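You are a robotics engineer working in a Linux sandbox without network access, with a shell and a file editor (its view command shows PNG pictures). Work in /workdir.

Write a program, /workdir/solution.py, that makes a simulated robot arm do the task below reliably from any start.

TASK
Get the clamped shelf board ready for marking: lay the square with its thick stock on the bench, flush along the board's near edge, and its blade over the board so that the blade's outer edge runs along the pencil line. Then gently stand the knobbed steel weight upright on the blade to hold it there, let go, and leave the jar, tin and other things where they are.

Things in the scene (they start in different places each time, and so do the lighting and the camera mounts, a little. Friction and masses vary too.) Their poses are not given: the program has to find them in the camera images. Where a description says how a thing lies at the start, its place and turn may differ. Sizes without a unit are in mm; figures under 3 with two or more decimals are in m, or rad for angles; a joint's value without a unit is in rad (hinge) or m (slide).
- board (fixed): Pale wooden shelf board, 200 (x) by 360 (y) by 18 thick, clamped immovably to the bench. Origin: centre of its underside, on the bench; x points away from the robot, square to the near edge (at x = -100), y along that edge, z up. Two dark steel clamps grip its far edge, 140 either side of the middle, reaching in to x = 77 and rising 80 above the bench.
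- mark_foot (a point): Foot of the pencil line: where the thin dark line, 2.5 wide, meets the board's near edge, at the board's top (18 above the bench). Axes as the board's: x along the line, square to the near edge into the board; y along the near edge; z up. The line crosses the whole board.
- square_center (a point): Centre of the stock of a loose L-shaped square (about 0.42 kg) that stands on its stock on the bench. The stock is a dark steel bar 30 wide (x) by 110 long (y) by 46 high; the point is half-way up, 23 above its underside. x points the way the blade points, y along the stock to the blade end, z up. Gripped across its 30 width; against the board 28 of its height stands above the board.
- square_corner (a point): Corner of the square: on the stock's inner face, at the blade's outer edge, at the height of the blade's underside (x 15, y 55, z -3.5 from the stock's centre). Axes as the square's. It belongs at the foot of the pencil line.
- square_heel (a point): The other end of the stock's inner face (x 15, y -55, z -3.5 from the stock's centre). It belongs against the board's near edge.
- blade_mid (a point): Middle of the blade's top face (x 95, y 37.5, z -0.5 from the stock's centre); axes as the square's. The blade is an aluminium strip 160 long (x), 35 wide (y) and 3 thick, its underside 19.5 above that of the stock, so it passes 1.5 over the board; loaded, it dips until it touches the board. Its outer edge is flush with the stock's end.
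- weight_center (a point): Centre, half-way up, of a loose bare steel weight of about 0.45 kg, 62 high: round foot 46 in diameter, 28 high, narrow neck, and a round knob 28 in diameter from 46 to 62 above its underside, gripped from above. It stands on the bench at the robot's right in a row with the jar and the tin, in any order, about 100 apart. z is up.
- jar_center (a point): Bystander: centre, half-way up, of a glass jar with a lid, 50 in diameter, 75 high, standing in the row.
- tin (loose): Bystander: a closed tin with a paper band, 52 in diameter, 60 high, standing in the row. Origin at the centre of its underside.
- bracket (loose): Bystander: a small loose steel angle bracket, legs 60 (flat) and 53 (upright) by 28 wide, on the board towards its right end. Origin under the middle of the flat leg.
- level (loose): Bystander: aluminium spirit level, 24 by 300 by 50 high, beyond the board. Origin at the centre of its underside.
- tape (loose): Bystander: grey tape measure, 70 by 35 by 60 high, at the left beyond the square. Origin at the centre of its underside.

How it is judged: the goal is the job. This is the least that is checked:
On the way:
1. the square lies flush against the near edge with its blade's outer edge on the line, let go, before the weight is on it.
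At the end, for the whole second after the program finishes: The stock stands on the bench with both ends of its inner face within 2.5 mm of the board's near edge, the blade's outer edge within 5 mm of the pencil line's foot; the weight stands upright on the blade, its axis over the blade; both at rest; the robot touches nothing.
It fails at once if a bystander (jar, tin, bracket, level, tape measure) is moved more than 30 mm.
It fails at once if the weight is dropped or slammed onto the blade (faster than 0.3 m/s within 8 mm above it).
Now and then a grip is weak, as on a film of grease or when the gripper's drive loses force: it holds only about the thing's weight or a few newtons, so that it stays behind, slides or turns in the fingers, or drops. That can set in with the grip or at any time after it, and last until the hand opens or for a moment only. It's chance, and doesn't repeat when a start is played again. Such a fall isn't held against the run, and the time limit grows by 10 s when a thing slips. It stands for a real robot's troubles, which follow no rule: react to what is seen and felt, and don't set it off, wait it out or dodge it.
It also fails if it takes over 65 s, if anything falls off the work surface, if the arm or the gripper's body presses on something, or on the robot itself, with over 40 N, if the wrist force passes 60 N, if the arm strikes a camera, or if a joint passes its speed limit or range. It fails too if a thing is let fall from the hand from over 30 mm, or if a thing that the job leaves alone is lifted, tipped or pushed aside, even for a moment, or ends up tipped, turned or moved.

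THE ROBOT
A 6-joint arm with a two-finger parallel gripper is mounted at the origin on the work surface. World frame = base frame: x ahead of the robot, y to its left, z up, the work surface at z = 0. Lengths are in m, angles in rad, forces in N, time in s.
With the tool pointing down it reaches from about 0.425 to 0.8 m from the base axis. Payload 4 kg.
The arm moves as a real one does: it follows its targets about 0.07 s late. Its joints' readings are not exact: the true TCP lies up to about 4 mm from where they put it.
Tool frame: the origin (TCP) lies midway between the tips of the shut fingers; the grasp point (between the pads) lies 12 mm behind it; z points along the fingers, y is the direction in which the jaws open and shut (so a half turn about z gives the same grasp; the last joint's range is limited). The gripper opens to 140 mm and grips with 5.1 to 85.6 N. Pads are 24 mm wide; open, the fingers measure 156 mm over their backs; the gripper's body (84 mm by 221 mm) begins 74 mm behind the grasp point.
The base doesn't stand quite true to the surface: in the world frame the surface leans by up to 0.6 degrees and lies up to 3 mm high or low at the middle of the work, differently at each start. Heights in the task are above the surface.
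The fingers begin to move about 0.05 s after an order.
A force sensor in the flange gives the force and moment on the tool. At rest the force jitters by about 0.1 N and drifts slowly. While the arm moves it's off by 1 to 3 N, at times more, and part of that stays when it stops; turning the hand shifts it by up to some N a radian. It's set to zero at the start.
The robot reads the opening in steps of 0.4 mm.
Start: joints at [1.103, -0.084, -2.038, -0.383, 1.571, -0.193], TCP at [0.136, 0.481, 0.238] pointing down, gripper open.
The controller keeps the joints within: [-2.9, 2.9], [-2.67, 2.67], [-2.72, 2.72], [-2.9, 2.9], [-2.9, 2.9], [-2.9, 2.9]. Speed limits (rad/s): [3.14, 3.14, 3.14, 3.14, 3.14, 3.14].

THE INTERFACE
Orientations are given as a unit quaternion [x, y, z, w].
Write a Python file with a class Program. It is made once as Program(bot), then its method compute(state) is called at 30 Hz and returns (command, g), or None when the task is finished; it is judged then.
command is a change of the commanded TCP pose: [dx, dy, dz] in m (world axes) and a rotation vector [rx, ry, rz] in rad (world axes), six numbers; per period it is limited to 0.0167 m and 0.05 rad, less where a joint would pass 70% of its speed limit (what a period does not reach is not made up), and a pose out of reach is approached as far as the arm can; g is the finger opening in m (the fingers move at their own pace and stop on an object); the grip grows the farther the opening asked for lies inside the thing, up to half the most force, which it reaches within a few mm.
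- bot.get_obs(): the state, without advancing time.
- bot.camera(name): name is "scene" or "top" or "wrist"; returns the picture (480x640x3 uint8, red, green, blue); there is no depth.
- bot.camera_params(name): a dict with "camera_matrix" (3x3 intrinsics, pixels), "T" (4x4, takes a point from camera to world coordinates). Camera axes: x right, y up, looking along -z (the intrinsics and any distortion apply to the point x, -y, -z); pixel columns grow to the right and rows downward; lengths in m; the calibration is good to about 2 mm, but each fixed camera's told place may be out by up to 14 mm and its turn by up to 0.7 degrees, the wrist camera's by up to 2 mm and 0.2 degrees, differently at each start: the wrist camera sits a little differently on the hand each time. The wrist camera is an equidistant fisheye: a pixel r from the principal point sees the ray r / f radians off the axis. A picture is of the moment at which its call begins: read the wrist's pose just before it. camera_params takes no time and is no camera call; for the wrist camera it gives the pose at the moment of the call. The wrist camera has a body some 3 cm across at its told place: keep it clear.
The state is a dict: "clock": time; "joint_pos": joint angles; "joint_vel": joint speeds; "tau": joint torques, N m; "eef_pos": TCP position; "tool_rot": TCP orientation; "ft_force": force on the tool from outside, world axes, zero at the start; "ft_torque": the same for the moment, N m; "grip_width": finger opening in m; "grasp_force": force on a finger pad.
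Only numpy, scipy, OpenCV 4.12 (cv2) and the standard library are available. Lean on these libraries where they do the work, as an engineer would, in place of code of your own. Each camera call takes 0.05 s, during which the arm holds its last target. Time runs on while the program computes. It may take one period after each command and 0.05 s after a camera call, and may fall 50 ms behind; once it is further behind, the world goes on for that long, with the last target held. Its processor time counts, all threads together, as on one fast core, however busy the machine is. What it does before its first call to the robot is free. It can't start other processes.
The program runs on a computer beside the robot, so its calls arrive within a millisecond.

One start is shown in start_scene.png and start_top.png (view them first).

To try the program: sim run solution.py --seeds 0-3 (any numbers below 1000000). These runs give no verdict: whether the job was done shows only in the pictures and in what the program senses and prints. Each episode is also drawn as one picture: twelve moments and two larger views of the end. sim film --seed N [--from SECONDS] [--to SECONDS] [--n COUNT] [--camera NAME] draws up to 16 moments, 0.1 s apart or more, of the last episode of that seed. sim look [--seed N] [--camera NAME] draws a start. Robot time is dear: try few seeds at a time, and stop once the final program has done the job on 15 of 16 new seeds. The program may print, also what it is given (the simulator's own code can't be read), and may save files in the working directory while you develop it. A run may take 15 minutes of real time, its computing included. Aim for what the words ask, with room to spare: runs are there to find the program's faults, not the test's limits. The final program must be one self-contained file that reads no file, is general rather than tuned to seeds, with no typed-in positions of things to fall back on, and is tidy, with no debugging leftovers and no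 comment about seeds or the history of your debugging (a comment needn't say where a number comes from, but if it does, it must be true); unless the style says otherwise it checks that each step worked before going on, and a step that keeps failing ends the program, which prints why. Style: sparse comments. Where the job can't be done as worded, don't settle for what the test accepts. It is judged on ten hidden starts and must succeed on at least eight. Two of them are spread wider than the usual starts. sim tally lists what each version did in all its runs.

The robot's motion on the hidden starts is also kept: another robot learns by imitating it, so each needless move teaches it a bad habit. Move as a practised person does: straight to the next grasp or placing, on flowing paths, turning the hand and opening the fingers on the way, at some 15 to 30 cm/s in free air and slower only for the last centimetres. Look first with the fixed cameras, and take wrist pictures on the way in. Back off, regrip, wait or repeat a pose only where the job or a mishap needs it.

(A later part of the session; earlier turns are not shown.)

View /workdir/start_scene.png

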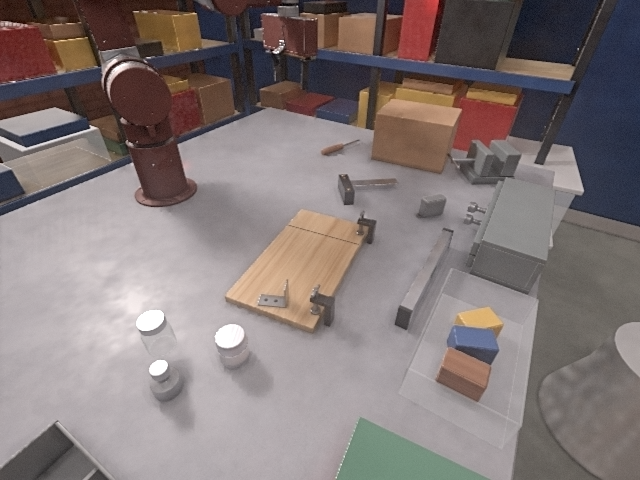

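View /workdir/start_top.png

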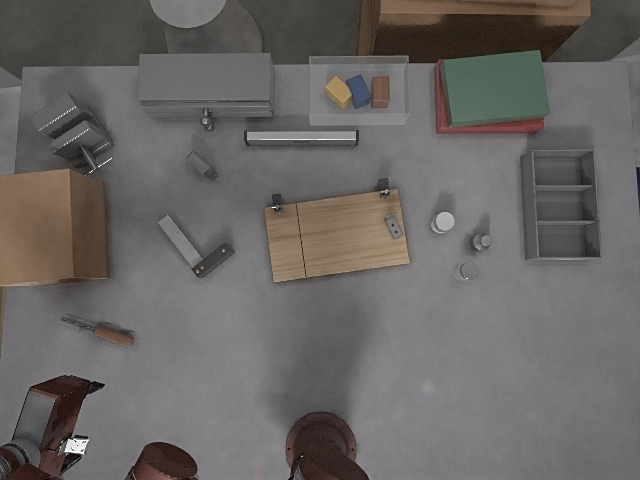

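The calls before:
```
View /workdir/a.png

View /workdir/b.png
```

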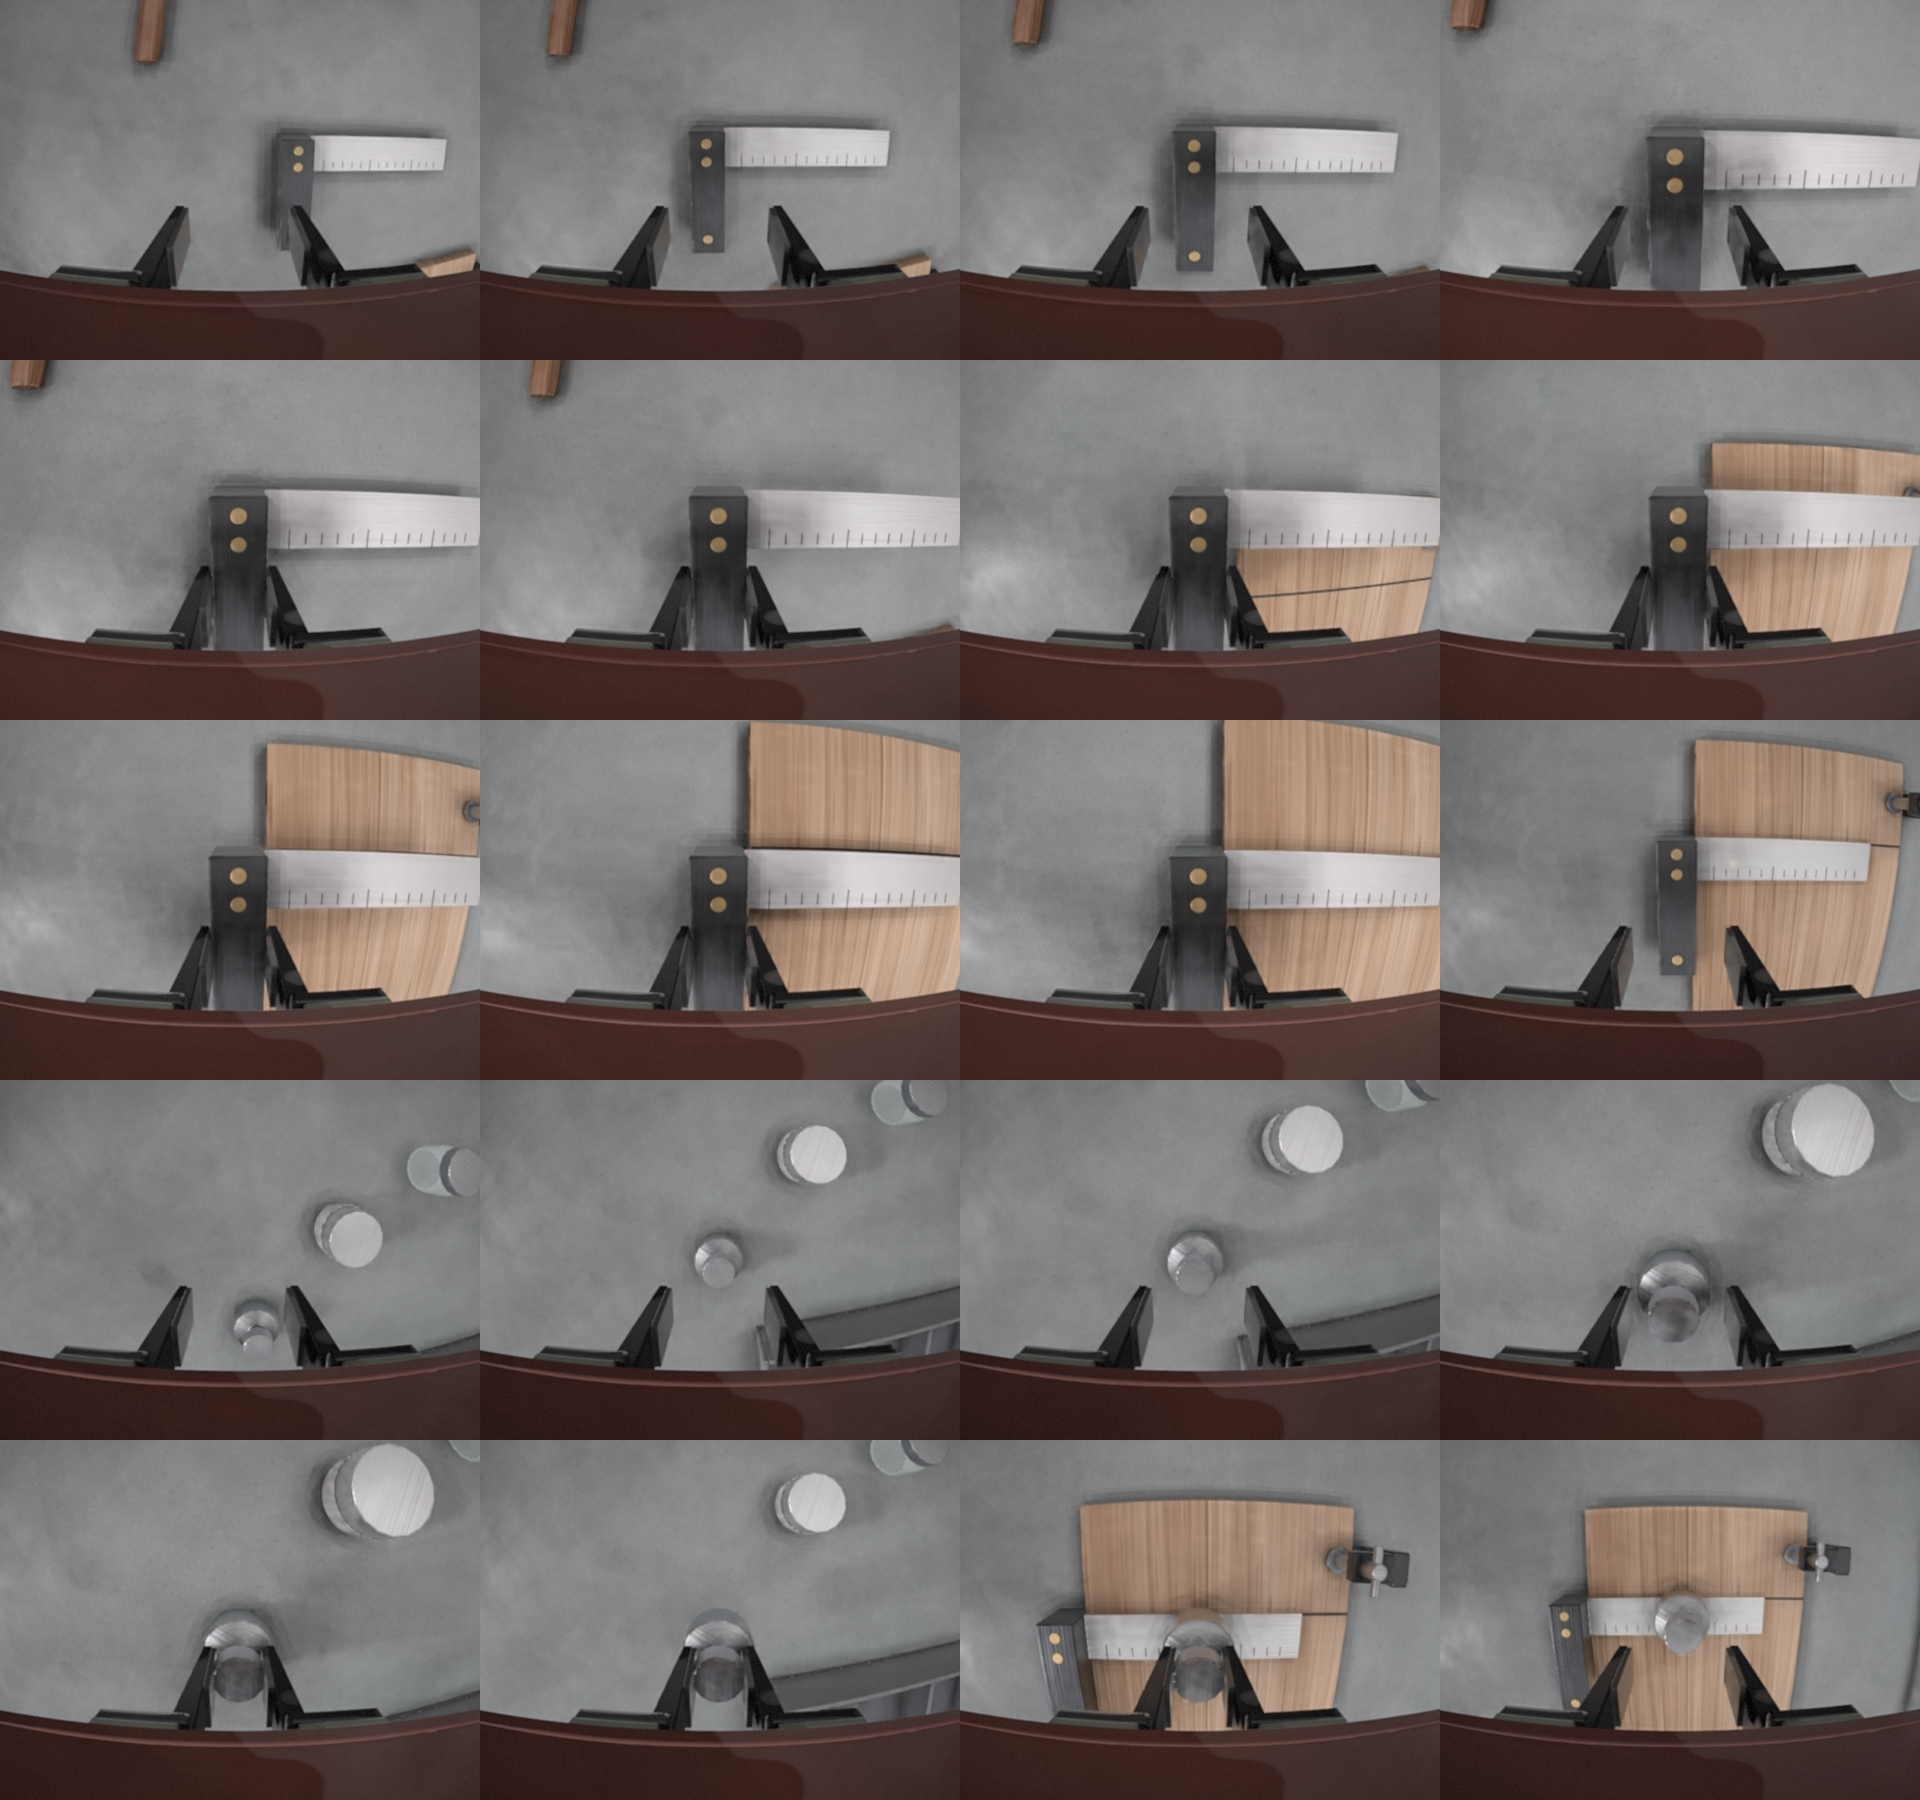

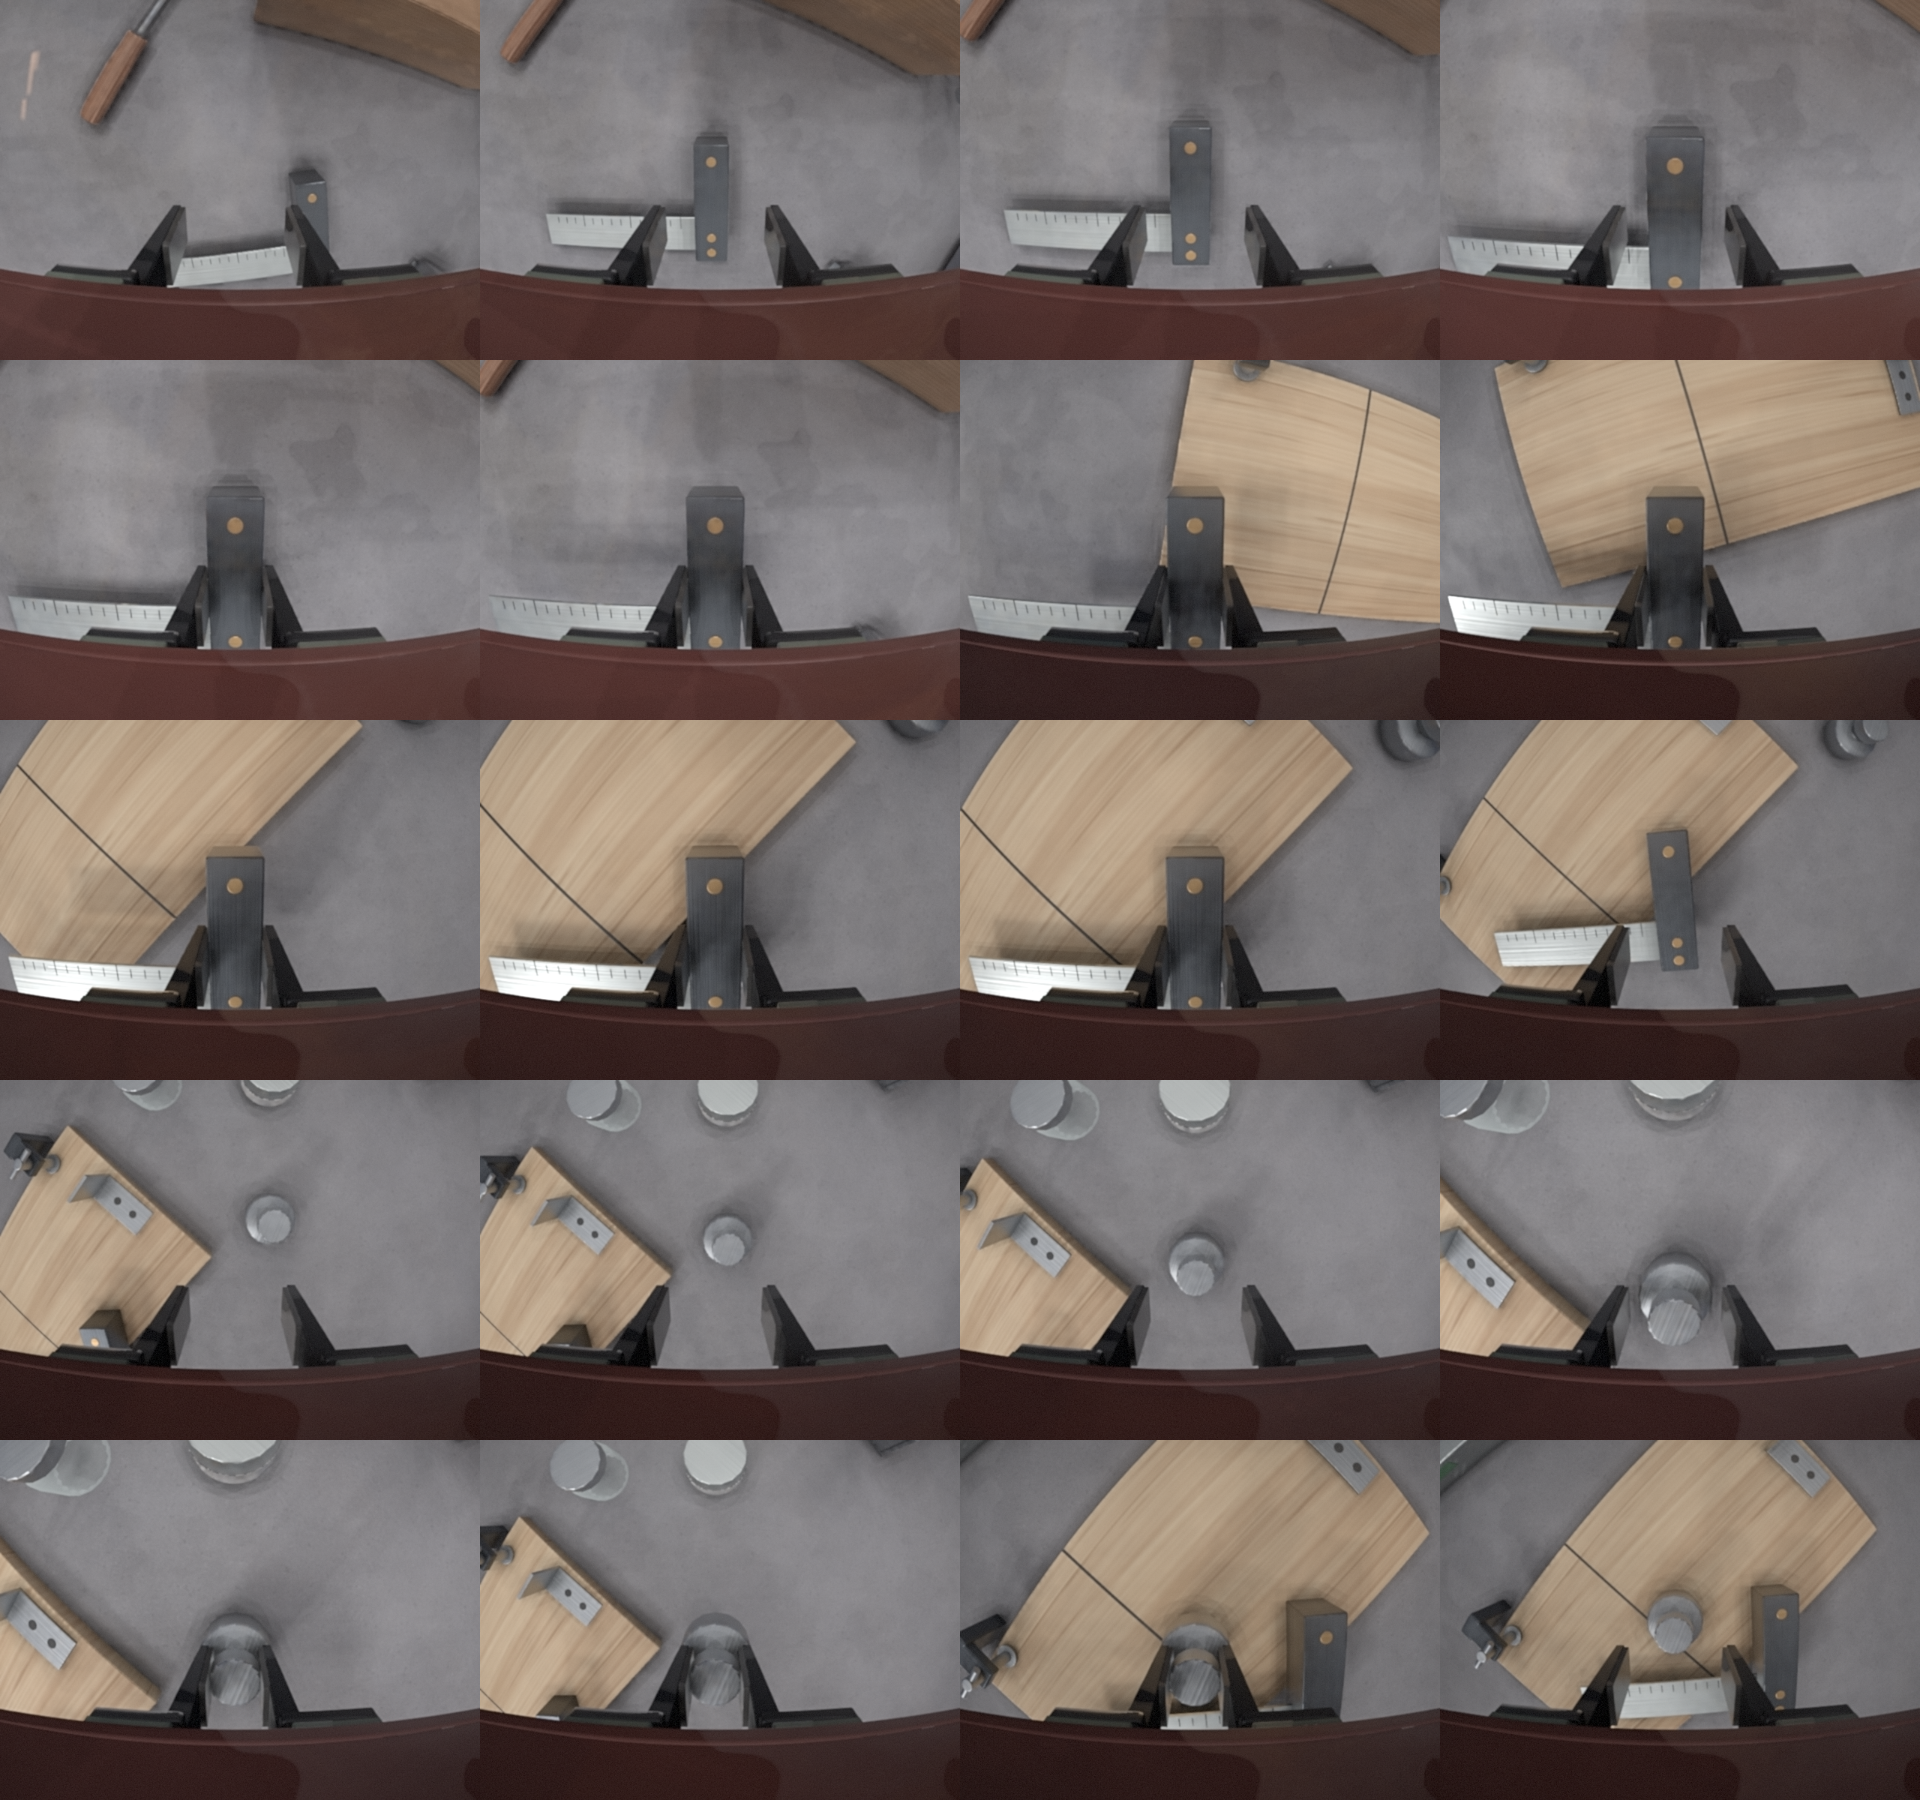

